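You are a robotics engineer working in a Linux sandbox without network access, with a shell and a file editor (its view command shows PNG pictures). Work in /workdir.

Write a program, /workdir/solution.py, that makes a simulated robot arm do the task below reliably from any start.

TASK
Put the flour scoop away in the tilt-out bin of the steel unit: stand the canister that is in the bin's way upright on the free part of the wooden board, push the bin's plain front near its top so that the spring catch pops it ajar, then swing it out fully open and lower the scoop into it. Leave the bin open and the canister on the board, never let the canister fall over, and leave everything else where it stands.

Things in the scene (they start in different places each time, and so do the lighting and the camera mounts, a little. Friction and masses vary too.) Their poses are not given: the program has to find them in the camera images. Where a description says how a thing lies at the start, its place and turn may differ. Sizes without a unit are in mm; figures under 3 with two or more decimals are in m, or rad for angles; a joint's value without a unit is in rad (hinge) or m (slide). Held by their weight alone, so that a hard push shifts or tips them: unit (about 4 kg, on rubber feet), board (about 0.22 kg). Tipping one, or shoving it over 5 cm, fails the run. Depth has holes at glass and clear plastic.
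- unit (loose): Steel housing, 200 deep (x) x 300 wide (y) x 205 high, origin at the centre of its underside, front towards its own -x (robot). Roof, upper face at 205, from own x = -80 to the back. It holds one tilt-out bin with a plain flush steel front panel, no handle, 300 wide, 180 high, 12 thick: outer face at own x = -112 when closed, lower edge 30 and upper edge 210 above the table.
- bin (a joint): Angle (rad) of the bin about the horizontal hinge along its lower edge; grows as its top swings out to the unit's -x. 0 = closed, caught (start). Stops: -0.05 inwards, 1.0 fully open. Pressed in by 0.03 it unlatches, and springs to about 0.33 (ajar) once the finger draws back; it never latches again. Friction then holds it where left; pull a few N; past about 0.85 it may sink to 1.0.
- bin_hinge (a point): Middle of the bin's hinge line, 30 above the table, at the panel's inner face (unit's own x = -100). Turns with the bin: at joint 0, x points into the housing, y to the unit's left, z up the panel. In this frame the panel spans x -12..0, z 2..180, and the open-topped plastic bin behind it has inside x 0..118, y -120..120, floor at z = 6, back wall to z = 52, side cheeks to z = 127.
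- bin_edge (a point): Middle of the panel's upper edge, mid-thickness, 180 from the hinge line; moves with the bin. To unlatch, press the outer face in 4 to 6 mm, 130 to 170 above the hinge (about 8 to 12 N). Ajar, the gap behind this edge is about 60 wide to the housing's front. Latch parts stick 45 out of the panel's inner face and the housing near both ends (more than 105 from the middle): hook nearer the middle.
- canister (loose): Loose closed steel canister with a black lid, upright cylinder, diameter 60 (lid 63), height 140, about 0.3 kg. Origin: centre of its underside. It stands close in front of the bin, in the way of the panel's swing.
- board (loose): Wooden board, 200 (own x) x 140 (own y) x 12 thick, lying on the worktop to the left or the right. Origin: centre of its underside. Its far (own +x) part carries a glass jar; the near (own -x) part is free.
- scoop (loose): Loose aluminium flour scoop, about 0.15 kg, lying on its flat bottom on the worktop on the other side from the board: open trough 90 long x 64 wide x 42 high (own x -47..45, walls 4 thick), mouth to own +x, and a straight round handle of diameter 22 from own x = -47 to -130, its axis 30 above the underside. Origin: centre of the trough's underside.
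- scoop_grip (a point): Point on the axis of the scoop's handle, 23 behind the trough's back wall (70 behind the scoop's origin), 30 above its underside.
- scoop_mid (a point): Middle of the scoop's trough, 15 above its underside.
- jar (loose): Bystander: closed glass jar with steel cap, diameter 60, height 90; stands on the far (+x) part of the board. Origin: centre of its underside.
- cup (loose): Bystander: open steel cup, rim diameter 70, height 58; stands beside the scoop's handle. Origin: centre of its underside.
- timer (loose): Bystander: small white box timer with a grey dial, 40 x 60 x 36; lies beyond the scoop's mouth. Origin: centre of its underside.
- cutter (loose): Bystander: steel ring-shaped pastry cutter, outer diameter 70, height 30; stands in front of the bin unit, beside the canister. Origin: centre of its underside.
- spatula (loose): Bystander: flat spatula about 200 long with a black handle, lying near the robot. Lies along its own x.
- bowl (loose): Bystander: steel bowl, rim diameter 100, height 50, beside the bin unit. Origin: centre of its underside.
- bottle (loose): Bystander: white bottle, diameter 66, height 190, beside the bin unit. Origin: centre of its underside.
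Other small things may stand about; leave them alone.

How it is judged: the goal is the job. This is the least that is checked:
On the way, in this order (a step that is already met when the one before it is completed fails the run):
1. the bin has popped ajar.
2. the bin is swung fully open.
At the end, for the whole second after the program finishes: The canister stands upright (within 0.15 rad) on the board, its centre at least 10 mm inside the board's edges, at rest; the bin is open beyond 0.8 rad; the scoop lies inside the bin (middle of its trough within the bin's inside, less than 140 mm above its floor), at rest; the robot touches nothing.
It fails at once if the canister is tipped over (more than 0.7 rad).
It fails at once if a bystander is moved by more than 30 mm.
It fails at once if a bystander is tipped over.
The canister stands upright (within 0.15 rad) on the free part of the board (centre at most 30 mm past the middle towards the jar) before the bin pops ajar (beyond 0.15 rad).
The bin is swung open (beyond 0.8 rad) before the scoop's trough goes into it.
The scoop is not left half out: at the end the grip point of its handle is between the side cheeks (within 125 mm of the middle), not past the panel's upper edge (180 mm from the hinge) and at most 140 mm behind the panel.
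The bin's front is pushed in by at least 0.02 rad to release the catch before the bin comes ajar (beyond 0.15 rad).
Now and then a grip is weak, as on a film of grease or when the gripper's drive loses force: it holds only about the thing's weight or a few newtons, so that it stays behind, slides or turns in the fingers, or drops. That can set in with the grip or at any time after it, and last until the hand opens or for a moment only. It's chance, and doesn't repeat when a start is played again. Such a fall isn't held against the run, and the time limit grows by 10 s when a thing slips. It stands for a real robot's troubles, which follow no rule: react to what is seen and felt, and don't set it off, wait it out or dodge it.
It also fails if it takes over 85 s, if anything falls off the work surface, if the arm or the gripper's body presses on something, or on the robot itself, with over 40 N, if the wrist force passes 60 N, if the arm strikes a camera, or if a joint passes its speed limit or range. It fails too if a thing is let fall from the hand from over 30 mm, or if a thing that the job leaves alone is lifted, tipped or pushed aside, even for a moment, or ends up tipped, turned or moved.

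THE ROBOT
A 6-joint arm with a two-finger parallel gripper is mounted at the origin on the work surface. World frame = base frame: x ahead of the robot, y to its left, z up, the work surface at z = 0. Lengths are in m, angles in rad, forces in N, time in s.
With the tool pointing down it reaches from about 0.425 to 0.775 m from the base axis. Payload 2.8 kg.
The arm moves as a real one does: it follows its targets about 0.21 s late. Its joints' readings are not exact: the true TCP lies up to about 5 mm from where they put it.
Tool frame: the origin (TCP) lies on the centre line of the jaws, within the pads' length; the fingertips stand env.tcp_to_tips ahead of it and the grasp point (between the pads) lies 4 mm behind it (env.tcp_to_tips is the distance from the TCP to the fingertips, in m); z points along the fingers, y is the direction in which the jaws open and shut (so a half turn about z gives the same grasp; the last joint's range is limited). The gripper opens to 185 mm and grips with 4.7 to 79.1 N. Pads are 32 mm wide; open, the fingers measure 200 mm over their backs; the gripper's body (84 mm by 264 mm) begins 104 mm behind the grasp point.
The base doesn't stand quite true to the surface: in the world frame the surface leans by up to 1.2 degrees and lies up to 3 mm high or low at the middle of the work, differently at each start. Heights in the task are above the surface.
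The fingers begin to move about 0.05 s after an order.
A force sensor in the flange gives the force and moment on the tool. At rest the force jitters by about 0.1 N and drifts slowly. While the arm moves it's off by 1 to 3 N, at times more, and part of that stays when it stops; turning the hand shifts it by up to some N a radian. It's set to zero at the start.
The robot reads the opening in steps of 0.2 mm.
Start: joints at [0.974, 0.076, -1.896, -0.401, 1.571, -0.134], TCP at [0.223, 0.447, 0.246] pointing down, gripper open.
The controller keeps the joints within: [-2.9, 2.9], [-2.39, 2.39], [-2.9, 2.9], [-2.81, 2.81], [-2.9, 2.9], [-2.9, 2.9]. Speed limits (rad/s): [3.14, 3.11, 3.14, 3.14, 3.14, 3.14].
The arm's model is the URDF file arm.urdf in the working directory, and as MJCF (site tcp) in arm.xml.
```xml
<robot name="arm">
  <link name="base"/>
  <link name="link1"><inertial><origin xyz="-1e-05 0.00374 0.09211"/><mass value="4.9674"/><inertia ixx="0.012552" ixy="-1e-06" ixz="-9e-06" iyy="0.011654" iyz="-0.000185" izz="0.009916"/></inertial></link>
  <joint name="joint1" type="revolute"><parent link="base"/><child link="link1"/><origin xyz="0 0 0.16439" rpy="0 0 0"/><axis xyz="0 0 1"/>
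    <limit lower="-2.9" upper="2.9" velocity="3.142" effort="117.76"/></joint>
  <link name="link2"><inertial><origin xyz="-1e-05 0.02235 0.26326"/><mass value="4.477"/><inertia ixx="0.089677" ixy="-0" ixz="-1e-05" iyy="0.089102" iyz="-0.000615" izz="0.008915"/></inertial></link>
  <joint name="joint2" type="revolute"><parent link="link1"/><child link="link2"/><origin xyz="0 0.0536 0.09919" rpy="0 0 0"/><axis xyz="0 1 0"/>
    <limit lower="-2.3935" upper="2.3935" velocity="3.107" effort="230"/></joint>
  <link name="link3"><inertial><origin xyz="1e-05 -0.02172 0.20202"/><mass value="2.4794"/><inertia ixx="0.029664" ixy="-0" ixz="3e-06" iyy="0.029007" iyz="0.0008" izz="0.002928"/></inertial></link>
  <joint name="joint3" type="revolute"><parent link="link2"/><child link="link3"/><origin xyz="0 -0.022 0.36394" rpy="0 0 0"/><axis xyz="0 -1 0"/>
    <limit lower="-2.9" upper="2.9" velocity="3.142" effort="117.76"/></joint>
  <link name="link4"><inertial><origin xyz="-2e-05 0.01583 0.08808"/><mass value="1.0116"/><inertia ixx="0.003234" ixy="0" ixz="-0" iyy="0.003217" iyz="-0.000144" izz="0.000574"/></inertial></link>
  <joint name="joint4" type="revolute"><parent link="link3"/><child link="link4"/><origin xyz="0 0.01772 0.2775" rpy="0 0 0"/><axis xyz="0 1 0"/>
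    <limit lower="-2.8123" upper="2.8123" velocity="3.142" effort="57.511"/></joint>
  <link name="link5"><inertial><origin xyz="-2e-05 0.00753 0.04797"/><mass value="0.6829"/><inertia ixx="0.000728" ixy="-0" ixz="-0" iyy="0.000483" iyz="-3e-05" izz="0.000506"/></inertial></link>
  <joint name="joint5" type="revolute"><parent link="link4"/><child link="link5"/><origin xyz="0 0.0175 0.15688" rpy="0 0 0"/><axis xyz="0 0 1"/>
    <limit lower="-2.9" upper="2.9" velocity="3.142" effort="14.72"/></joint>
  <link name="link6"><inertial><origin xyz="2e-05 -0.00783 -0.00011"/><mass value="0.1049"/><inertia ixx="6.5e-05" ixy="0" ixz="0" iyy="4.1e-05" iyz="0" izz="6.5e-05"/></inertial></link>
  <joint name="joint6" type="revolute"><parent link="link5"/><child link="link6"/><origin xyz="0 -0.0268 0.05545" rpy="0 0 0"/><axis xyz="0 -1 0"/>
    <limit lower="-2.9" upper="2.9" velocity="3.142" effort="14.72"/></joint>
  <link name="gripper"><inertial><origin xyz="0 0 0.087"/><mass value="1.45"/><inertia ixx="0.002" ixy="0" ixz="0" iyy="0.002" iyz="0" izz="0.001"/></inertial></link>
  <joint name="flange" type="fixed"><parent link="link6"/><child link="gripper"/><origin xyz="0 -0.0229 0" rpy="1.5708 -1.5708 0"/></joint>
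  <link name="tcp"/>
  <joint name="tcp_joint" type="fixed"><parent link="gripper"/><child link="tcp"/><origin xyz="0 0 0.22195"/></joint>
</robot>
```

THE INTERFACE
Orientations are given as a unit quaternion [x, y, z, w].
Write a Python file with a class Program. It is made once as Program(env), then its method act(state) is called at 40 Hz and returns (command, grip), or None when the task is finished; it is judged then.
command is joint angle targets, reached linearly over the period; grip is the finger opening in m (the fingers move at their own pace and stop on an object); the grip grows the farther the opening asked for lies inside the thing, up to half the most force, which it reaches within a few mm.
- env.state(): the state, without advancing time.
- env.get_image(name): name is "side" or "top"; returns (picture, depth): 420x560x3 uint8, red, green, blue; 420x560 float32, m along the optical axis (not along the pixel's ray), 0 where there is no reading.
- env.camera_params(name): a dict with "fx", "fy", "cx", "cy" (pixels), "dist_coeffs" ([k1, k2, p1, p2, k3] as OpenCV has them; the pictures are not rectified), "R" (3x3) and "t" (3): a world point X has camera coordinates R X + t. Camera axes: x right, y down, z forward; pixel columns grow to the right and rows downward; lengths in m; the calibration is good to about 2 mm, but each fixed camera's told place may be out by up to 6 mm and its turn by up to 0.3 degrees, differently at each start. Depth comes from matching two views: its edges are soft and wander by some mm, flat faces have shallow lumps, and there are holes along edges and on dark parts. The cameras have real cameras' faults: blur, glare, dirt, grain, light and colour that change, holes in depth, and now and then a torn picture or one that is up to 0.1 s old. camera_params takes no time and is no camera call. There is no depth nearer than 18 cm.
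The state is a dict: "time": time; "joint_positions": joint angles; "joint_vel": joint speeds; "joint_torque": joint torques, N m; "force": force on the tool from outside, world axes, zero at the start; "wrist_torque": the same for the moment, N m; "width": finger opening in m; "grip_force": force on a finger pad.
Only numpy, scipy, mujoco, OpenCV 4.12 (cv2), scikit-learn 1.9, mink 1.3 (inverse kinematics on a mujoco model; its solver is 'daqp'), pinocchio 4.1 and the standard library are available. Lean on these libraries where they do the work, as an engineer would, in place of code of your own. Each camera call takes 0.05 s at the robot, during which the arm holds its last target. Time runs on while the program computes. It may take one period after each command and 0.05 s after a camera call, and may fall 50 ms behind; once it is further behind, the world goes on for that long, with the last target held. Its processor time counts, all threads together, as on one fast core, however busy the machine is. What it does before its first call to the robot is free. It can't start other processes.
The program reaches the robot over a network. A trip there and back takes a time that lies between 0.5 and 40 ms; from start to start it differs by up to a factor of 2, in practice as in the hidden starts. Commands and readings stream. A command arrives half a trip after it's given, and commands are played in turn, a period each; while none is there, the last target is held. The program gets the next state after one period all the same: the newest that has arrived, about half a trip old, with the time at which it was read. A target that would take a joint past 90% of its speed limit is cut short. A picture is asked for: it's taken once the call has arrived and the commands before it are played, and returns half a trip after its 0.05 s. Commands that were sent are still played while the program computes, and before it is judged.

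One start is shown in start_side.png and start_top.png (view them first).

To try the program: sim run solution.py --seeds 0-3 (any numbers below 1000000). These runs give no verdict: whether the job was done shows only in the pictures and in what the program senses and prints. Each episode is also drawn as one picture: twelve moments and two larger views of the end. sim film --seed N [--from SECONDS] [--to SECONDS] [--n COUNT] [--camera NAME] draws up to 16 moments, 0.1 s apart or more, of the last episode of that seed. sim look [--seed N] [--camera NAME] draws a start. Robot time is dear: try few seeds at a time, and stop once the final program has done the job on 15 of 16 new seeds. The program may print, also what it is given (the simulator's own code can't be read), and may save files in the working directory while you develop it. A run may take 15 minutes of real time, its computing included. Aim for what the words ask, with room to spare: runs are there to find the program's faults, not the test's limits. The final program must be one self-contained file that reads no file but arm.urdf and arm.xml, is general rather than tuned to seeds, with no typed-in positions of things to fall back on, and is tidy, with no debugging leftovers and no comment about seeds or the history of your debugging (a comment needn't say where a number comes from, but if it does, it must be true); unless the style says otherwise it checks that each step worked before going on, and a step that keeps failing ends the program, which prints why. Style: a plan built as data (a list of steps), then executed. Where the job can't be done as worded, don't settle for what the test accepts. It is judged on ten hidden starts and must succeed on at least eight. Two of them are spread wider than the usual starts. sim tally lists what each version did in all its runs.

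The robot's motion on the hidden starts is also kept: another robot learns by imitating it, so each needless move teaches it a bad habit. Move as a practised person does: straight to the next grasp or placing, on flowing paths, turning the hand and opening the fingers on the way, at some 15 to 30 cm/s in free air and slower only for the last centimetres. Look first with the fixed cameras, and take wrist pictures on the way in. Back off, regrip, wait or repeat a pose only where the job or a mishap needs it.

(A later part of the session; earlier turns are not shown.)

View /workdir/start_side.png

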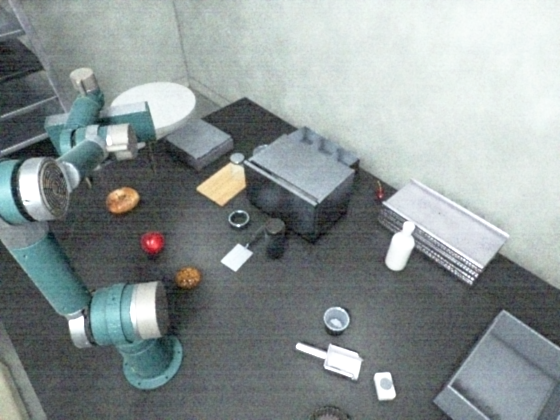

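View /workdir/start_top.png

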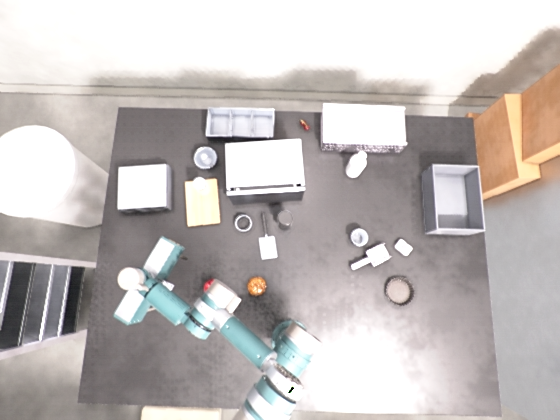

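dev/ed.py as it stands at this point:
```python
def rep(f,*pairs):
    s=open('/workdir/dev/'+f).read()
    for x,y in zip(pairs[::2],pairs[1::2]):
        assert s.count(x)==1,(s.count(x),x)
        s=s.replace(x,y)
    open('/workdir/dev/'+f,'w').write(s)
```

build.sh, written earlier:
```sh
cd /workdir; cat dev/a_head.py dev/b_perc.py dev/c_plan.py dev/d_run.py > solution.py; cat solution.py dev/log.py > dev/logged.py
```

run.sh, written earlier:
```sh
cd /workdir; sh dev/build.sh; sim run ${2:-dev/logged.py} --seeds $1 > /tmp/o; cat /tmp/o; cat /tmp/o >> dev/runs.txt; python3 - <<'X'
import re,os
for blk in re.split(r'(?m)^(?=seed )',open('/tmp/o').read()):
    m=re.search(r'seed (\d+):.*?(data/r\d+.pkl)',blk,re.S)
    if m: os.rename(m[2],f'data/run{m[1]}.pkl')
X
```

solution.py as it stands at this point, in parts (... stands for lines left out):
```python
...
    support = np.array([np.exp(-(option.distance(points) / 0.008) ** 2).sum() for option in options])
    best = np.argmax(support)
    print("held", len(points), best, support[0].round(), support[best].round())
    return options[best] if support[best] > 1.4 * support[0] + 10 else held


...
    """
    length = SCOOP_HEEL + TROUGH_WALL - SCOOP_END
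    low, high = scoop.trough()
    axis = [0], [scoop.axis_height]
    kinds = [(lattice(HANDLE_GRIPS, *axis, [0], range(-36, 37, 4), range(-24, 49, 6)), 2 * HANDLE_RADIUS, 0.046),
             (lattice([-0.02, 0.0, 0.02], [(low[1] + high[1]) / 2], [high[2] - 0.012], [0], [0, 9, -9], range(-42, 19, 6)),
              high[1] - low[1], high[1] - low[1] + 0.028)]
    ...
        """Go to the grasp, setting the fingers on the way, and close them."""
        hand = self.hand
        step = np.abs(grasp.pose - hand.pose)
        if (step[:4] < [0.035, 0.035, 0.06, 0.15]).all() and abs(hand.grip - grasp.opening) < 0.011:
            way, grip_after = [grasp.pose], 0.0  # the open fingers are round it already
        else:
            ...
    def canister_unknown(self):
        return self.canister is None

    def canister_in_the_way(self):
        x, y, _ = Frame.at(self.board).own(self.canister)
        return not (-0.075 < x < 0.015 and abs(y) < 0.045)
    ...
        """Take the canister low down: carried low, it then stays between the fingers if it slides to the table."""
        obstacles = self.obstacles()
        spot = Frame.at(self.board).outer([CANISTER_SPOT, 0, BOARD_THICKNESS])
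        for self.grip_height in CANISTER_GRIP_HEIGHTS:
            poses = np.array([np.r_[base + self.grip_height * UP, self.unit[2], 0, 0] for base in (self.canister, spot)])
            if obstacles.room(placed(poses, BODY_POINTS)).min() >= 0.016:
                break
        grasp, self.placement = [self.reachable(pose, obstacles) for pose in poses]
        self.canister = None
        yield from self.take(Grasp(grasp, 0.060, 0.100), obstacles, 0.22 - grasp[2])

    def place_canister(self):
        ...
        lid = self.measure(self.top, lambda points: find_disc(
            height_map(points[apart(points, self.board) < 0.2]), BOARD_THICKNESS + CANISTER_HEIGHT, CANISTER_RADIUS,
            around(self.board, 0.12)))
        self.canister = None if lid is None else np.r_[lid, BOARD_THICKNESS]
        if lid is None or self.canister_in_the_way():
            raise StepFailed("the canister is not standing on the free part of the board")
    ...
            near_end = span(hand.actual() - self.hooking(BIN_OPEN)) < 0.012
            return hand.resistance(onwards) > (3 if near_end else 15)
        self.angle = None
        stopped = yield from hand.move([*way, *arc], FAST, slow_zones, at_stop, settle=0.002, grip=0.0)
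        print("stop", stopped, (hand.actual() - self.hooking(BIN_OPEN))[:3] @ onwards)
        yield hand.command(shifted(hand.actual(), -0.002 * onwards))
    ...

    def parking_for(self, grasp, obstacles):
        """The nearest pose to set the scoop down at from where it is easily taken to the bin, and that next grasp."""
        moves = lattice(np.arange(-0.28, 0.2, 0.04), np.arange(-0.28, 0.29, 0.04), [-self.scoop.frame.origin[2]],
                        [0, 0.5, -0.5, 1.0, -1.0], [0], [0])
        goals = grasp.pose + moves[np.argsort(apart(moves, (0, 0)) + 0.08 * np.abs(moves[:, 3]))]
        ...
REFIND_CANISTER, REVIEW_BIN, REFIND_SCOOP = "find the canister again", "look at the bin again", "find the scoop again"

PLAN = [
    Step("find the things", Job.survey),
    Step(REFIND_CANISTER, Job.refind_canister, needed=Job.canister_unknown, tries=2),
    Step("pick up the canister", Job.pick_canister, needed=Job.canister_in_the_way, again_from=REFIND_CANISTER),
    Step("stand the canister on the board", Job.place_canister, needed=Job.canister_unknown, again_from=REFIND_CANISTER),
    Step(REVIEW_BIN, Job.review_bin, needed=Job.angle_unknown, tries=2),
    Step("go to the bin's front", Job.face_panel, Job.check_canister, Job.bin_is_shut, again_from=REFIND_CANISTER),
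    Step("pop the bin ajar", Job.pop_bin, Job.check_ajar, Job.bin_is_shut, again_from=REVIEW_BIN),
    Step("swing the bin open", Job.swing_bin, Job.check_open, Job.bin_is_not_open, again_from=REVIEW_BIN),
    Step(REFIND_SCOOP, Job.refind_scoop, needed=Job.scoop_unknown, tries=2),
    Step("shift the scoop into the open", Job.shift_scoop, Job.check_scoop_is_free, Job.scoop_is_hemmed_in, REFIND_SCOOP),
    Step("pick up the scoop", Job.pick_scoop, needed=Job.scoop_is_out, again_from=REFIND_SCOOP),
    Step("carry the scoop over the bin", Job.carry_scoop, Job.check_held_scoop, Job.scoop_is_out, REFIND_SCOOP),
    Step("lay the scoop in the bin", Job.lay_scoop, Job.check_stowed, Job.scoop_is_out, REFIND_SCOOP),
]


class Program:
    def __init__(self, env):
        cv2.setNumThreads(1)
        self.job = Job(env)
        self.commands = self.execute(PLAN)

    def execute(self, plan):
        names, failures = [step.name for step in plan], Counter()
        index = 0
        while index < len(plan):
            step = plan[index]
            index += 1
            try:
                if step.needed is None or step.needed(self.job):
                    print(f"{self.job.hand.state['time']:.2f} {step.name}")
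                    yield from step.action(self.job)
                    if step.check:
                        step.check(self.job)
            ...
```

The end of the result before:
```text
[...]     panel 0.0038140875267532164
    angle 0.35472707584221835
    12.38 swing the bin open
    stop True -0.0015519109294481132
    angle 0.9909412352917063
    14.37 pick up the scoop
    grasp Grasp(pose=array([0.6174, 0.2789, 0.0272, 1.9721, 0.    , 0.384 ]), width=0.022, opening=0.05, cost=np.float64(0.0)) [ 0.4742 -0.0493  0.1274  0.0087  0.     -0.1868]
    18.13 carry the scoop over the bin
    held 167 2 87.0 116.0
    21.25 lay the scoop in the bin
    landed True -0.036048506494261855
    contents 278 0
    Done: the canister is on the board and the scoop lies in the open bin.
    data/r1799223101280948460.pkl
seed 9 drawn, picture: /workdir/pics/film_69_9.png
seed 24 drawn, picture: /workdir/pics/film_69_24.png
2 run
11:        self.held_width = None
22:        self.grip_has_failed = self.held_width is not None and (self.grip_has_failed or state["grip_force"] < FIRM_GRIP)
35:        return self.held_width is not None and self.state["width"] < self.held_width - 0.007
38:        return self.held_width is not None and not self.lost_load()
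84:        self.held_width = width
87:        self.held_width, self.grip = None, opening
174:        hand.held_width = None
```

```bash
cd /workdir && sim film --seed 9 --from 5.0 --to 8.5 --n 12 --camera side; python3 dev/plot.py 9 4 12; sim film --seed 24 --from 19 --to 24.7 --n 12 --camera side
```

```text
picture: /workdir/pics/part_4_9.png
picture: /workdir/pics/part_5_24.png
```

View /workdir/pics/part_4_9.png

View /workdir/pics/plot.png

View /workdir/pics/part_5_24.png

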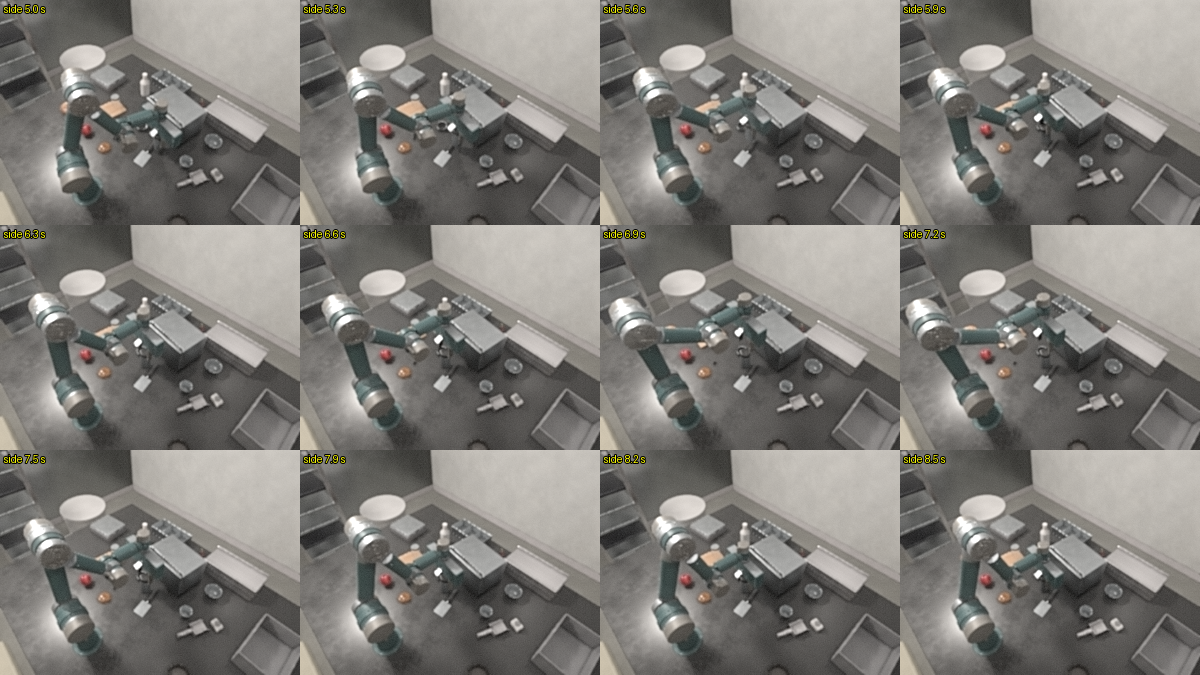

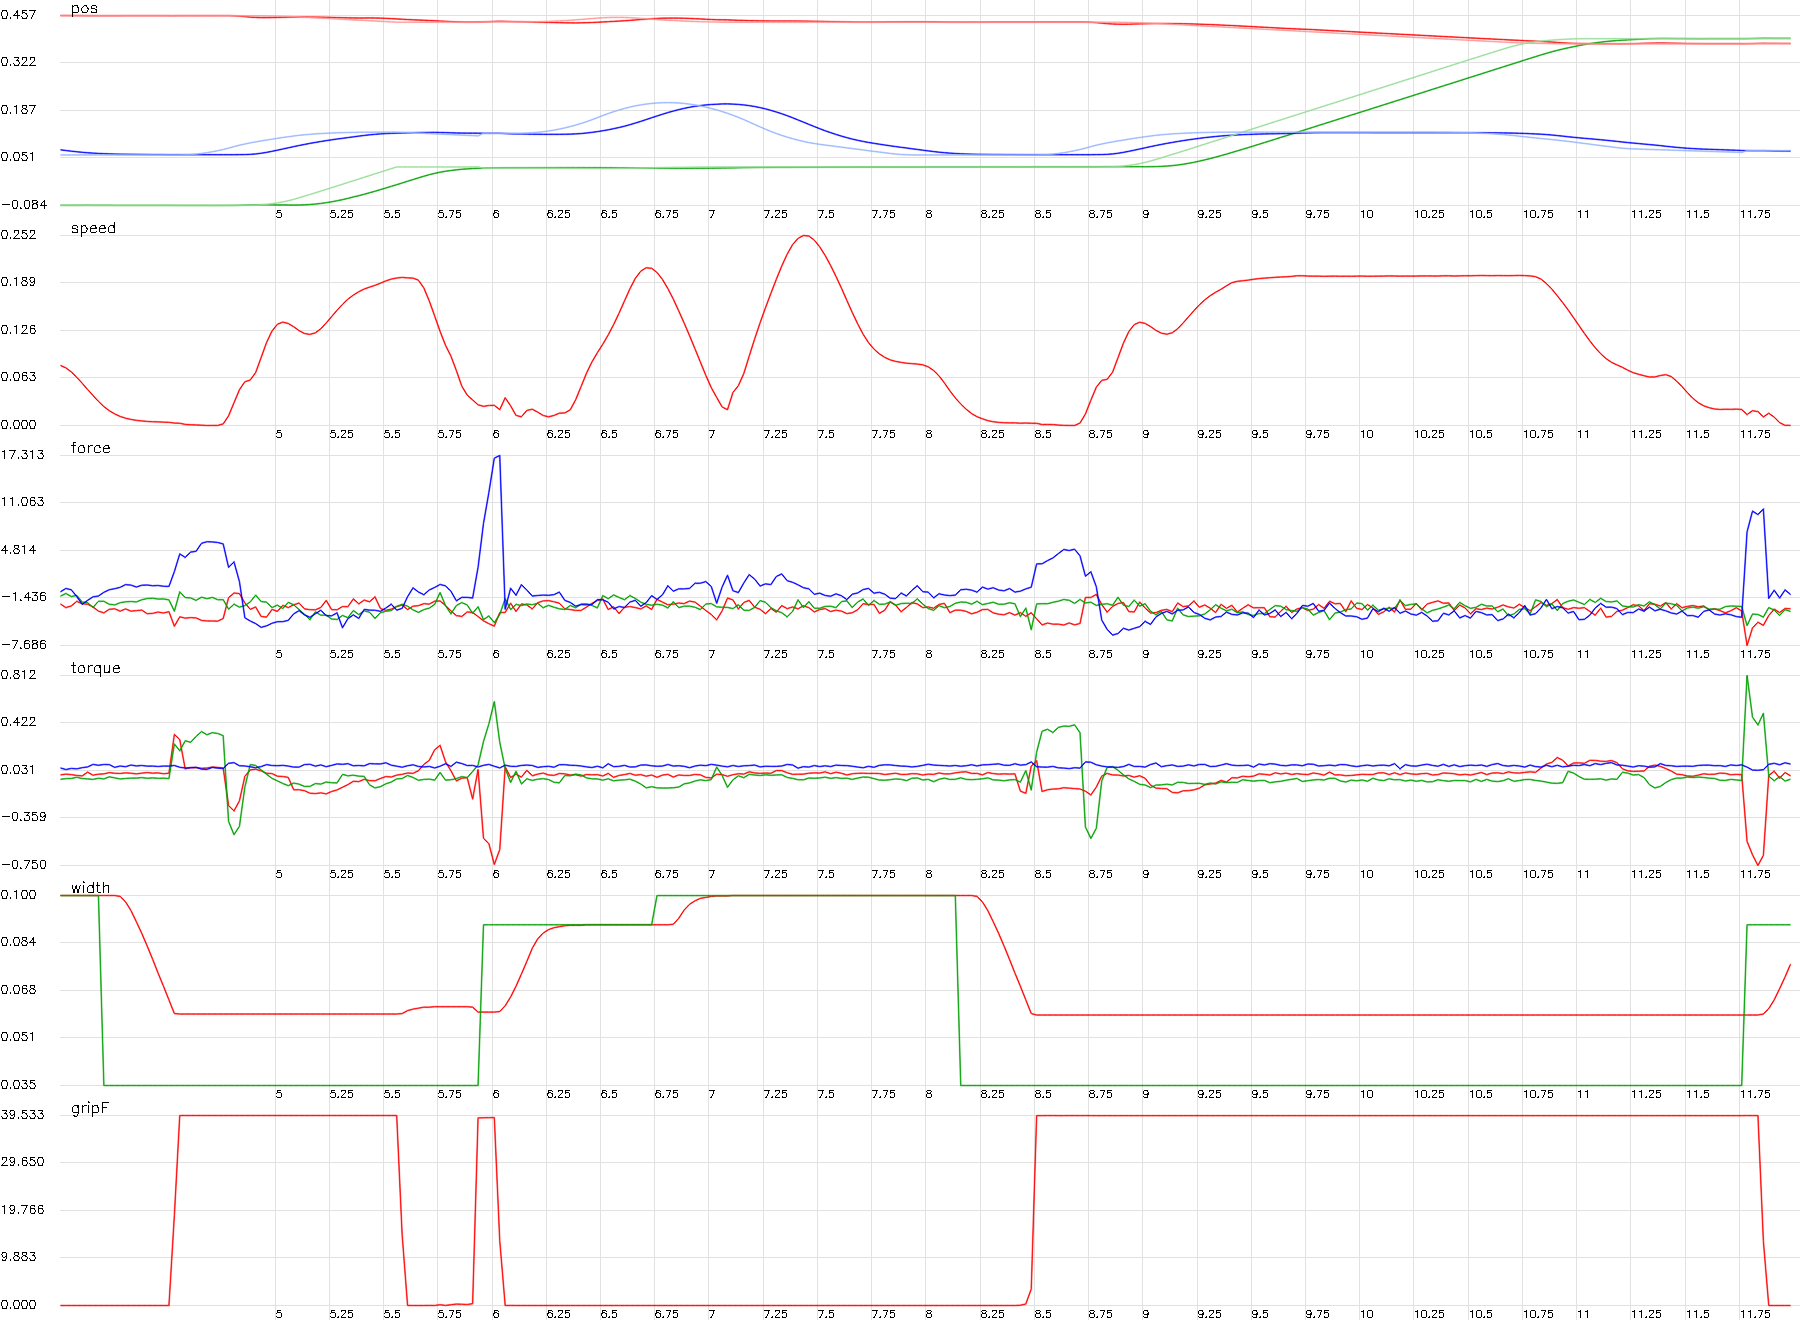

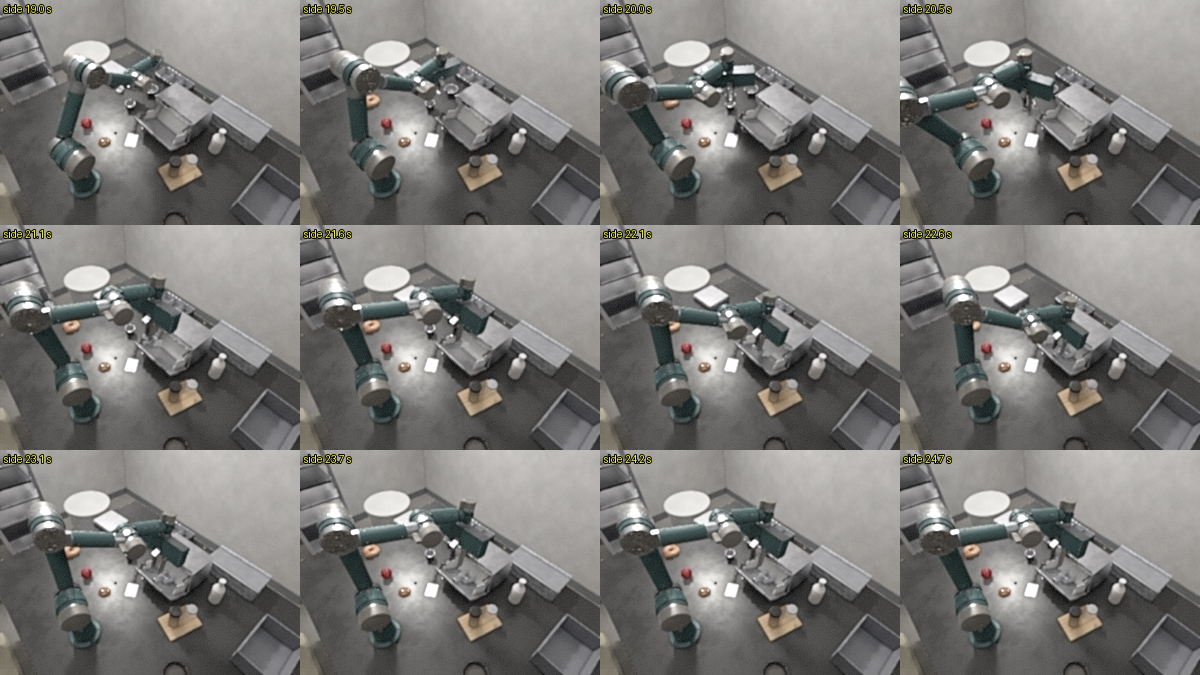

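```bash
cd /workdir && grep -h "held " dev/runs.txt | tail -30; python3 - <<'X'
import sys,re;sys.path.insert(0,'dev')
from ed import rep
for f in ('b_perc.py','d_run.py'):
    s=open('dev/'+f).read()
    s=re.sub(r'(?m)^ *print\("(held|landed|angle|panel|stop|match|contents|standing|shift|grasp|replanned)",.*\n','',s)
    open('dev/'+f,'w').write(s)
rep('d_run.py','[0.035, 0.035, 0.06, 0.15]','[0.035, 0.035, 0.08, 0.15]',
'''                    print(f"{self.job.hand.state['time']:.2f} {step.name}")\n''','',
'stopped = yield from hand.move([*way, *arc]','yield from hand.move([*way, *arc]',
'''        for self.grip_height in CANISTER_GRIP_HEIGHTS:
            poses = np.array([np.r_[base + self.grip_height * UP, self.unit[2], 0, 0] for base in (self.canister, spot)])
            if obstacles.room(placed(poses, BODY_POINTS)).min() >= 0.016:
                break
''','''        for height in CANISTER_GRIP_HEIGHTS:
            poses = np.array([np.r_[base + height * UP, self.unit[2], 0, 0] for base in (self.canister, spot)])
            if obstacles.room(placed(poses, BODY_POINTS)).min() >= 0.016:
                break
''',
'''        self.canister = None
        yield from self.take(Grasp(grasp, 0.060''','''        self.canister, self.grip_height = None, height
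        yield from self.take(Grasp(grasp, 0.060''')
X
sh dev/build.sh; awk 'length>120{print FILENAME": "FNR": "$0}' dev/[a-d]_*.py; grep -n "print(" solution.py; python3 -m pyflakes solution.py 2>&1 | head; for c in $(sed -n 20,55p solution.py | grep -oE "\b[A-Z][A-Z_]{2,}\b" | sort -u); do n=$(grep -cw $c solution.py); [ $n -lt 2 ] && echo unused $c; done; for f in $(grep -oP "def \K\w+" solution.py|sort -u); do n=$(grep -cw $f solution.py); [ $n -lt 2 ] && echo unusedf $f; done
```

```text
    held [-3.3004 -0.1139 -3.5035] 0.059118
    held [-2.0262 -1.4374 -4.142 ] 0.059285
    held 149 0 114.0 114.0
    held 220 0 169.0 169.0
    held 140 0 87.0 87.0
    held 176 0 152.0 152.0
    held 166 0 139.0 139.0
    held 179 0 138.0 138.0
    held 131 0 104.0 104.0
    held 236 0 200.0 200.0
    held 184 0 137.0 137.0
    held 179 1 114.0 116.0
    held 163 1 110.0 116.0
    held 183 1 156.0 158.0
    held 167 2 87.0 116.0
dev/a_head.py: 188:         heights = (self.axis_height + 0.007) * ((x > SCOOP_END) & (x < SCOOP_HEEL) & (np.abs(y) < HANDLE_RADIUS + 0.002))
dev/b_perc.py: 231:     options = [held.moved(Frame(np.eye(3), slide * held.frame.axes[:, 0])).moved(Frame(rot("y", nose_down * turn), np.zeros(3)))
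dev/c_plan.py: 122:     for cruise, swing in product(np.arange(lowest, 0.37, 0.02), [None, *product((0.15, 0.5, 0.85), (0.05, 0.10, 0.16))]):
dev/c_plan.py: 239:              (lattice([-0.02, 0.0, 0.02], [(low[1] + high[1]) / 2], [high[2] - 0.012], [0], [0, 9, -9], range(-42, 19, 6)),
dev/d_run.py: 60:             if grip is not None and (tick == len(path) - 1 or np.linalg.norm(self.actual()[:3] - start[:3]) >= grip_after):
dev/d_run.py: 239:         stopped = yield from hand.move([*way[:-1], shifted(goal, 0.014 * direction)], speed, [(0.05, NEAR), (0.020, FEEL)],
dev/d_run.py: 440:         on_panel = box_distance(bin_frame(self.unit, BIN_OPEN).own(points), [-0.02, -0.10, 0.02], [0.09, 0.10, 0.32]) < 0
dev/d_run.py: 489:                 extra, placement = self.first_reachable(bin_placements(held, self.unit, obstacles), obstacles, best_cost - cost)
dev/d_run.py: 504:             if any(option.cost < (0.45 if scoop.quarter_turns else 0.2) for option in handle_grasps(scoop, obstacles, self.hand.tips)):
dev/d_run.py: 545:                 if (clutter.room(placed(passing, points)).min() >= 0.004 and obstacles.room(placed(passing, BODY_POINTS)).min() > 0
dev/d_run.py: 624:     Step("stand the canister on the board", Job.place_canister, needed=Job.canister_unknown, again_from=REFIND_CANISTER),
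dev/d_run.py: 630:     Step("shift the scoop into the open", Job.shift_scoop, Job.check_scoop_is_free, Job.scoop_is_hemmed_in, REFIND_SCOOP),
1380:                    print(f"Stopped: could not {step.name}: {failure}.")
1382:                print(f"Failed to {step.name}: {failure}. Trying again.")
1384:        print("Done: the canister is on the board and the scoop lies in the open bin.")
unusedf __matmul__
unusedf act
```

```bash
cd /workdir && python3 - <<'X'
import sys,re;sys.path.insert(0,'dev')
from ed import rep
rep('a_head.py','''        heights = (self.axis_height + 0.007) * ((x > SCOOP_END) & (x < SCOOP_HEEL) & (np.abs(y) < HANDLE_RADIUS + 0.002))
''','''        handle = (x > SCOOP_END) & (x < SCOOP_HEEL) & (np.abs(y) < HANDLE_RADIUS + 0.002)
        heights = (self.axis_height + 0.007) * handle
''')
rep('b_perc.py','''    options = [held.moved(Frame(np.eye(3), slide * held.frame.axes[:, 0])).moved(Frame(rot("y", nose_down * turn), np.zeros(3)))
               for slide, turn in product((0, 0.02, 0.04), np.radians(np.arange(0, 100, 10)))]
''','''    slides = [Frame(np.eye(3), slide * held.frame.axes[:, 0]) for slide in (0, 0.02, 0.04)]
    turns = [Frame(rot("y", nose_down * turn), np.zeros(3)) for turn in np.radians(np.arange(0, 100, 10))]
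    options = [held.moved(turn @ slide) for slide, turn in product(slides, turns)]
''','1.4 * support[0] + 10','1.2 * support[0] + 10')
rep('c_plan.py','''    for cruise, swing in product(np.arange(lowest, 0.37, 0.02), [None, *product((0.15, 0.5, 0.85), (0.05, 0.10, 0.16))]):
''','''    swings = [None, *product((0.15, 0.5, 0.85), (0.05, 0.10, 0.16))]  # share of the way, and how far out
    for cruise, swing in product(np.arange(lowest, 0.37, 0.02), swings):
''','''    axis = [0], [scoop.axis_height]
''','''    axis, rim = ([0], [scoop.axis_height]), ([(low[1] + high[1]) / 2], [high[2] - 0.012])
    breadth = high[1] - low[1]
''','''             (lattice([-0.02, 0.0, 0.02], [(low[1] + high[1]) / 2], [high[2] - 0.012], [0], [0, 9, -9], range(-42, 19, 6)),
              high[1] - low[1], high[1] - low[1] + 0.028)]
''','''             (lattice([-0.02, 0.0, 0.02], *rim, [0], [0, 9, -9], range(-42, 19, 6)), breadth, breadth + 0.028)]
''')
rep('d_run.py','''            if grip is not None and (tick == len(path) - 1 or np.linalg.norm(self.actual()[:3] - start[:3]) >= grip_after):
''','''            gone = np.linalg.norm(self.actual()[:3] - start[:3])
            if grip is not None and (tick == len(path) - 1 or gone >= grip_after):
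''','''        stopped = yield from hand.move([*way[:-1], shifted(goal, 0.014 * direction)], speed, [(0.05, NEAR), (0.020, FEEL)],
''','''        way = [*way[:-1], shifted(goal, 0.014 * direction)]
        stopped = yield from hand.move(way, speed, [(0.05, NEAR), (0.020, FEEL)],
''','''        on_panel = box_distance(bin_frame(self.unit, BIN_OPEN).own(points), [-0.02, -0.10, 0.02], [0.09, 0.10, 0.32]) < 0
        own = unit.own(points)
''','''        own, in_bin = unit.own(points), bin_frame(self.unit, BIN_OPEN).own(points)
        on_panel = box_distance(in_bin, [-0.02, -0.10, 0.02], [0.09, 0.10, 0.32]) < 0
''','''                extra, placement = self.first_reachable(bin_placements(held, self.unit, obstacles), obstacles, best_cost - cost)
''','''                placements = bin_placements(held, self.unit, obstacles)
                extra, placement = self.first_reachable(placements, obstacles, best_cost - cost)
''','''            if any(option.cost < (0.45 if scoop.quarter_turns else 0.2) for option in handle_grasps(scoop, obstacles, self.hand.tips)):
''','''            easy = 0.45 if scoop.quarter_turns else 0.2
            if any(option.cost < easy for option in handle_grasps(scoop, obstacles, self.hand.tips)):
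''','''                if (clutter.room(placed(passing, points)).min() >= 0.004 and obstacles.room(placed(passing, BODY_POINTS)).min() > 0
''','''                if (clutter.room(placed(passing, points)).min() >= 0.004
                        and obstacles.room(placed(passing, BODY_POINTS)).min() > 0
''','''        moves = lattice(np.arange(-0.28, 0.2, 0.04), np.arange(-0.28, 0.29, 0.04), [-self.scoop.frame.origin[2]],''','''        moves = lattice(np.arange(-0.28, 0.2, 0.04), np.arange(-0.28, 0.29, 0.04), [-self.scoop.frame.origin[2]],''')
s=open('dev/d_run.py').read()
a=s.index('PLAN = [');b=s.index('class Program')
s=s[:a]+'''PLAN = [
    Step("find the things", Job.survey),
    Step(REFIND_CANISTER, Job.refind_canister, needed=Job.canister_unknown, tries=2),
    Step("pick up the canister", Job.pick_canister,
         needed=Job.canister_in_the_way, again_from=REFIND_CANISTER),
    Step("stand the canister on the board", Job.place_canister,
         needed=Job.canister_in_hand, again_from=REFIND_CANISTER),
    Step(REVIEW_BIN, Job.review_bin, needed=Job.angle_unknown, tries=2),
    Step("go to the bin's front", Job.face_panel, check=Job.check_canister,
         needed=Job.bin_is_shut, again_from=REFIND_CANISTER),
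    Step("pop the bin ajar", Job.pop_bin, check=Job.check_ajar,
         needed=Job.bin_is_shut, again_from=REVIEW_BIN),
    Step("swing the bin open", Job.swing_bin, check=Job.check_open,
         needed=Job.bin_is_not_open, again_from=REVIEW_BIN),
    Step(REFIND_SCOOP, Job.refind_scoop, needed=Job.scoop_unknown, tries=2),
    Step("shift the scoop into the open", Job.shift_scoop, check=Job.check_scoop_is_free,
         needed=Job.scoop_is_hemmed_in, again_from=REFIND_SCOOP),
    Step("pick up the scoop", Job.pick_scoop,
         needed=Job.scoop_is_out, again_from=REFIND_SCOOP),
    Step("carry the scoop over the bin", Job.carry_scoop, check=Job.check_held_scoop,
         needed=Job.scoop_is_out, again_from=REFIND_SCOOP),
    Step("lay the scoop in the bin", Job.lay_scoop, check=Job.check_stowed,
         needed=Job.scoop_is_out, again_from=REFIND_SCOOP),
]


'''+s[b:]
s=s.replace('''    def canister_in_the_way(self):''','''    def canister_in_hand(self):
        return self.hand.held_width is not None

    def canister_in_the_way(self):''')
open('dev/d_run.py','w').write(s)
X
sh dev/build.sh; awk 'length>120' solution.py
cat > dev/pr.py <<'X'

_rf=refit_held_scoop
def refit_held_scoop(p,h):
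    r=_rf(p,h);print('pivot',r is not h,np.degrees(np.arccos(np.clip(r.frame.axes[:,0]@h.frame.axes[:,0],-1,1))));return r
X
echo '{24:[(0.022,1.2,0.10,0.0219)], 9:[(0.022,1.2,0.125,0.0219)]}' > dev/inject.txt
cat dev/logged.py dev/inject.py dev/pr.py > dev/x.py; sh dev/run.sh 9,24 dev/x.py
```

```bash
cd /workdir && OMP_NUM_THREADS=1 OPENBLAS_NUM_THREADS=1 python3 dev/t_plan.py 2>&1 | cut -c1-170
```

```text
seed 9: ran (26.69 s, 0.33 s of it while the program computed)
  peaks (forces smoothed over 0.04 s; joint_speed as a share of its limit): {'wrist_N': 12.21, 'joint_speed': 0.46}
  printed:
    Failed to carry the scoop over the bin: the grip was weak. Trying again.
    pivot False 0.0
    Done: the canister is on the board and the scoop lies in the open bin.
    data/r1799223185453952385.pkl
seed 24: ran (24.84 s, 0.43 s of it while the program computed)
  peaks (forces smoothed over 0.04 s; joint_speed as a share of its limit): {'wrist_N': 14.04, 'joint_speed': 0.34}
  printed:
    pivot False 0.0
    Done: the canister is on the board and the scoop lies in the open bin.
    data/r1799223185462857731.pkl
seed 9 drawn, picture: /workdir/pics/film_71_9.png
seed 24 drawn, picture: /workdir/pics/film_71_24.png
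2 run
```

```text
0 0.06 T23.6 err0.0 v1.69 q3 -2.16 -0.73 q6 2.68 cpu [0.25 0.1  0.05] [-10.  22.] 28/16/20:2w0.24 28/20/-4:3w0.11 12/12/8:3w0.23 -4/20/28:3w0.21 28/20/24:3w0.29
1 0.06 T22.7 err0.0 v1.14 q3 -2.30 -1.32 q6 1.49 cpu [0.25 0.08 0.05] [-10.   2.] 28/20/20:2w0.24 12/28/-4:3w0.13 12/12/8:3w0.23 -4/24/20:3w0.25 20/28/24:3w0.33
2 0.06 T21.4 err0.0 v1.32 q3 -2.44 -1.62 q6 0.59 cpu [0.24 0.03 0.02] [ 0. 22.] 28/20/20:2w0.24 28/28/-4:3w0.11 12/16/8:3w0.23 -4/20/28:4w0.18 28/24/24:3w0.28
3 0.06 T21.7 err0.0 v1.42 q3 -2.51 -1.67 q6 0.52 cpu [0.25 0.09 0.04] [-28.  22.] 28/20/24:2w0.25 12/28/-4:4w0.15 12/16/4:3w0.25 -4/16/12:3w0.23 20/20/24:2w0.30
4 0.06 T21.1 err0.0 v1.32 q3 -2.35 -1.69 q6 0.72 cpu [0.24 0.04 0.04] [-28.  22.] 28/16/20:2w0.25 28/28/-4:3w0.13 12/12/8:4w0.21 -4/24/24:3w0.21 24/24/24:3w0.31
5 0.06 T23.1 err0.0 v1.42 q3 -2.31 -1.05 q6 2.31 cpu [0.24 0.07 0.06] [ 0. 22.] 28/20/20:2w0.24 28/20/-4:3w0.11 12/16/4:3w0.23 -4/24/28:3w0.23 28/28/24:3w0.33
6 0.06 T20.9 err0.0 v2.19 q3 -2.64 -1.30 q6 0.47 cpu [0.24 0.05 0.03] [-10.  12.] 28/20/24:2w0.24 28/20/-4:4w0.13 12/16/8:3w0.25 -4/20/16:3w0.18 16/16/24:2w0.30
7 0.06 T22.6 err0.0 v1.32 q3 -2.53 -1.52 q6 0.98 cpu [0.24 0.05 0.03] [ 0. 22.] 28/20/20:2w0.24 28/28/-4:3w0.13 12/12/8:3w0.23 -4/28/20:4w0.17 24/24/24:2w0.28
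8 0.06 T23.0 err0.0 v1.33 q3 -2.42 -1.46 q6 2.12 cpu [0.24 0.06 0.03] [ 0. 12.] 28/16/20:2w0.24 8/20/-4:3w0.12 12/16/4:4w0.21 -4/24/24:3w0.23 24/24/28:3w0.28
9 0.06 T22.9 err0.0 v1.53 q3 -2.48 -1.72 q6 0.79 cpu [0.24 0.04 0.04] [ 0. 22.] 28/16/20:2w0.25 12/28/-4:3w0.13 12/16/8:4w0.23 -4/28/28:3w0.21 24/16/24:3w0.28
10 0.06 T22.7 err0.0 v1.05 q3 -2.41 -1.58 q6 1.79 cpu [0.25 0.03 0.02] [-10.  22.] 28/20/24:2w0.24 12/28/-4:3w0.13 12/12/4:3w0.23 -4/20/20:4w0.18 20/24/24:3w0.29
11 0.06 T21.6 err0.0 v1.97 q3 -2.66 -1.89 q6 0.83 cpu [0.24 0.07 0.07] [ 0. 22.] 28/16/20:2w0.25 28/20/-4:3w0.11 12/16/8:4w0.21 -4/28/28:3w0.21 28/24/24:3w0.28
12 0.06 T22.1 err0.0 v1.61 q3 -2.12 -0.67 q6 2.64 cpu [0.24 0.09 0.03] [  0. -22.] 28/20/20:2w0.25 28/28/-4:3w0.12 12/12/4:3w0.23 -4/28/28:3w0.21 24/24/28:3w0.29
13 0.06 T21.8 err0.0 v2.11 q3 -2.69 -1.51 q6 0.65 cpu [0.24 0.13 0.09] [-10.  22.] 28/20/20:2w0.24 12/20/-4:4w0.11 12/12/8:4w0.23 -4/28/20:3w0.21 20/28/24:2w0.30
14 0.06 T27.2 err0.0 v1.30 q3 -2.32 -0.62 q6 2.53 cpu [0.25 0.12 0.04] [ 0. 22.] 28/20/20:2w0.25 28/20/-4:3w0.11 12/12/8:3w0.23 -4/24/12:4w0.25 12/28/20:3w0.11 20/16/24:3
15 0.06 T23.3 err0.0 v1.37 q3 -2.27 -0.94 q6 2.35 cpu [0.24 0.08 0.06] [ 0. 12.] 28/20/20:2w0.24 28/28/-4:3w0.13 12/16/4:4w0.21 -4/20/16:3w0.23 16/24/28:3w0.28
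16 0.06 T21.5 err0.0 v1.27 q3 -2.58 -1.77 q6 0.88 cpu [0.26 0.04 0.03] [ 0. 22.] 28/16/20:2w0.25 12/24/-4:4w0.11 12/16/8:4w0.21 -4/24/28:4w0.17 28/20/24:3w0.28
17 0.06 T22.5 err0.0 v1.08 q3 -2.45 -1.54 q6 1.11 cpu [0.26 0.04 0.04] [ 0. 22.] 28/16/20:2w0.24 28/20/-4:3w0.11 12/12/8:3w0.23 -4/28/28:4w0.18 28/16/24:3w0.28
18 0.06 T23.5 err0.0 v2.09 q3 -2.47 -0.61 q6 2.70 cpu [0.25 0.07 0.06] [ 20. -22.] 28/20/20:2w0.25 28/28/-4:3w0.13 12/12/4:3w0.23 -4/24/16:3w0.25 16/20/24:3w0.29
19 0.06 T23.2 err0.0 v1.23 q3 -2.30 -1.37 q6 2.19 cpu [0.25 0.08 0.04] [-20.  22.] 28/20/20:2w0.24 28/24/-4:4w0.11 12/12/4:3w0.23 -4/24/28:3w0.23 28/16/24:3w0.29
20 0.06 T29.7 err0.0 v1.85 q3 -2.45 -1.15 q6 2.75 cpu [0.25 0.11 0.04] [ -0. -22.] 28/20/20:2w0.25 28/20/-4:3w0.11 12/16/8:4w0.21 -4/20/24:4w0.21 24/28/20:3w0.11 8/28/28:
21 0.06 T22.5 err0.0 v1.16 q3 -2.36 -1.73 q6 1.30 cpu [0.24 0.04 0.04] [ 0. 22.] 28/20/20:2w0.24 28/99/-4:3w0.11 12/16/8:4w0.23 -4/28/28:3w0.21 24/20/24:3w0.28
22 0.06 T22.0 err0.0 v1.18 q3 -2.30 -1.66 q6 0.70 cpu [0.23 0.05 0.04] [ 0. 22.] 28/20/24:2w0.25 28/20/-4:3w0.11 12/12/8:3w0.23 -4/24/28:3w0.23 28/24/24:3w0.28
23 0.06 T23.1 err0.0 v1.47 q3 -2.54 -0.68 q6 2.68 cpu [0.24 0.1  0.04] [ -0. -22.] 28/20/20:2w0.25 28/20/-4:3w0.13 12/16/8:4w0.23 -4/24/28:3w0.23 28/24/28:3w0.29
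24 0.06 T22.1 err0.0 v1.30 q3 -2.37 -1.41 q6 1.82 cpu [0.24 0.06 0.06] [ 0. 22.] 28/16/20:2w0.25 28/20/-4:3w0.11 12/12/8:3w0.23 -4/28/24:3w0.25 24/20/24:3w0.28
25 0.06 T22.4 err0.0 v1.51 q3 -2.23 -1.37 q6 2.34 cpu [0.23 0.04 0.03] [ 0. 22.] 28/20/20:2w0.25 24/24/-4:3w0.11 12/12/4:3w0.23 -4/20/28:4w0.18 28/20/24:2w0.28
26 0.06 T22.9 err0.0 v1.41 q3 -2.51 -1.39 q6 1.65 cpu [0.26 0.07 0.07] [ 0. 22.] 28/20/20:2w0.25 12/28/-4:3w0.13 12/12/4:3w0.23 -4/28/28:3w0.25 28/28/24:3w0.33
27 0.06 T22.2 err0.0 v1.23 q3 -2.43 -1.49 q6 1.12 cpu [0.25 0.05 0.04] [0. 2.] 28/16/20:2w0.25 16/24/-4:3w0.11 12/12/8:3w0.23 -4/16/24:4w0.17 24/24/20:2w0.28
28 0.06 T23.4 err0.0 v1.65 q3 -2.31 -1.02 q6 2.75 cpu [0.25 0.11 0.04] [ -0. -22.] 28/20/20:2w0.25 28/28/-4:3w0.13 12/12/8:3w0.23 -4/24/28:3w0.23 28/20/28:3w0.29
29 0.06 T22.9 err0.0 v1.12 q3 -2.28 -1.31 q6 1.68 cpu [0.26 0.05 0.04] [0. 2.] 28/20/20:2w0.26 28/20/-4:4w0.13 12/16/8:4w0.23 -4/28/20:3w0.21 20/20/20:3w0.28
30 0.06 T22.6 err0.0 v1.27 q3 -2.39 -1.46 q6 0.56 cpu [0.26 0.04 0.04] [ 0. 22.] 28/20/20:2w0.26 20/20/-4:3w0.13 12/16/8:4w0.23 -4/28/28:3w0.21 24/20/24:3w0.28
31 0.06 T23.6 err0.0 v1.35 q3 -2.46 -1.64 q6 1.36 cpu [0.26 0.06 0.05] [ 0. 22.] 28/16/20:2w0.25 28/28/-4:3w0.13 12/16/8:4w0.23 -4/24/28:3w0.23 28/28/24:3w0.33
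32 0.06 T22.6 err0.0 v1.22 q3 -2.18 -1.55 q6 1.94 cpu [0.25 0.05 0.04] [ 0. 22.] 28/20/20:2w0.24 28/20/-4:3w0.11 12/12/8:3w0.23 -4/20/28:3w0.21 28/24/24:3w0.28
33 0.06 T22.0 err3.5 v2.17 q3 -2.60 -1.63 q6 0.64 cpu [0.26 0.06 0.04] [-28.  22.] 28/16/20:2w0.24 28/20/-4:4w0.12 12/16/8:4w0.21 -4/24/20:3w0.21 20/20/24:3w0.29
34 0.06 T27.6 err3.6 v2.04 q3 -2.34 -0.73 q6 0.92 cpu [0.24 0.09 0.05] [ 0. 22.] 28/20/20:2w0.25 20/28/-4:3w0.13 12/12/8:3w0.23 -4/28/12:3w0.25 12/24/28:3w0.11 28/28/28:3
35 0.06 T23.1 err0.0 v1.12 q3 -2.19 -1.55 q6 2.00 cpu [0.25 0.05 0.04] [-0. 22.] 28/20/20:2w0.24 28/28/-4:3w0.12 12/12/8:3w0.23 -4/28/28:3w0.21 28/20/24:3w0.28
36 0.06 T21.2 err0.0 v1.68 q3 -2.47 -1.61 q6 0.54 cpu [0.25 0.04 0.04] [ 0. 22.] 28/16/20:2w0.24 28/20/-4:3w0.13 12/16/8:4w0.21 -4/20/20:4w0.18 20/24/24:3w0.30
37 0.06 T22.6 err0.0 v1.11 q3 -2.40 -1.47 q6 1.31 cpu [0.25 0.04 0.04] [ 0. 22.] 28/20/20:2w0.25 24/24/-4:3w0.11 12/16/8:4w0.23 -4/20/28:4w0.18 28/20/24:3w0.28
38 0.06 T22.3 err0.0 v1.16 q3 -2.20 -1.43 q6 2.75 cpu [0.24 0.12 0.03] [ -0. -22.] 28/16/20:2w0.25 28/16/-4:3w0.11 12/12/8:4w0.21 -4/20/28:4w0.18 28/24/28:2w0.29
39 0.06 T29.2 err0.0 v1.92 q3 -2.45 -1.00 q6 2.46 cpu [0.25 0.12 0.05] [ 0. 22.] 28/20/20:2w0.24 8/20/-4:3w0.11 12/12/8:3w0.23 -4/24/28:4w0.25 24/28/24:3w0.11 28/28/28:3w
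40 0.06 T22.0 err0.0 v1.29 q3 -2.44 -1.81 q6 1.12 cpu [0.24 0.07 0.07] [ 0. 22.] 28/20/20:2w0.24 24/20/-4:3w0.11 12/12/8:3w0.23 -4/24/16:3w0.25 16/16/24:3w0.28
41 0.06 T21.5 err0.0 v1.79 q3 -2.54 -1.78 q6 2.37 cpu [0.24 0.04 0.03] [ 0. 22.] 28/20/16:2w0.25 16/28/-4:3w0.13 12/12/4:3w0.23 -4/20/28:4w0.18 28/24/24:3w0.28
42 0.06 T28.0 err0.0 v1.29 q3 -2.29 -0.98 q6 2.22 cpu [0.24 0.12 0.04] [ 0. 12.] 28/20/24:2w0.24 28/28/-4:3w0.13 12/12/8:4w0.21 -4/28/16:3w0.23 28/24/20:3w0.11 4/99/16:3w
43 0.06 T22.6 err0.0 v1.31 q3 -2.44 -1.63 q6 0.77 cpu [0.24 0.05 0.04] [ 0. 22.] 28/20/20:2w0.25 24/20/-4:3w0.13 12/12/8:4w0.23 -4/28/28:3w0.21 28/16/24:3w0.28
44 0.105 T22.3 err0.0 v1.50 q3 -2.47 -1.52 q6 2.21 cpu [0.24 0.05 0.04] [ 0. 22.] 28/28/20:2w0.26 28/24/-4:4w0.17 0/12/8:3w0.25 -4/20/24:3w0.21 24/24/24:3w0.28
45 0.06 T21.9 err0.0 v1.28 q3 -2.47 -1.76 q6 0.94 cpu [0.24 0.05 0.03] [ 0. 22.] 28/20/20:2w0.24 28/28/-4:3w0.13 12/16/8:4w0.21 -4/16/28:3w0.21 28/20/24:3w0.28
46 0.06 T28.9 err0.0 v1.84 q3 -2.60 -0.95 q6 2.58 cpu [0.24 0.08 0.04] [ 0. 12.] 28/20/24:2w0.25 28/28/-4:3w0.13 12/12/8:3w0.23 -4/20/28:4w0.18 16/20/28:4w0.11 28/99/24:3
47 0.06 T23.5 err0.0 v1.29 q3 -2.42 -1.36 q6 1.73 cpu [0.23 0.05 0.05] [ 0. 22.] 28/20/24:2w0.25 28/20/-4:3w0.13 12/16/8:3w0.25 -4/28/16:3w0.21 16/20/24:3w0.28
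```

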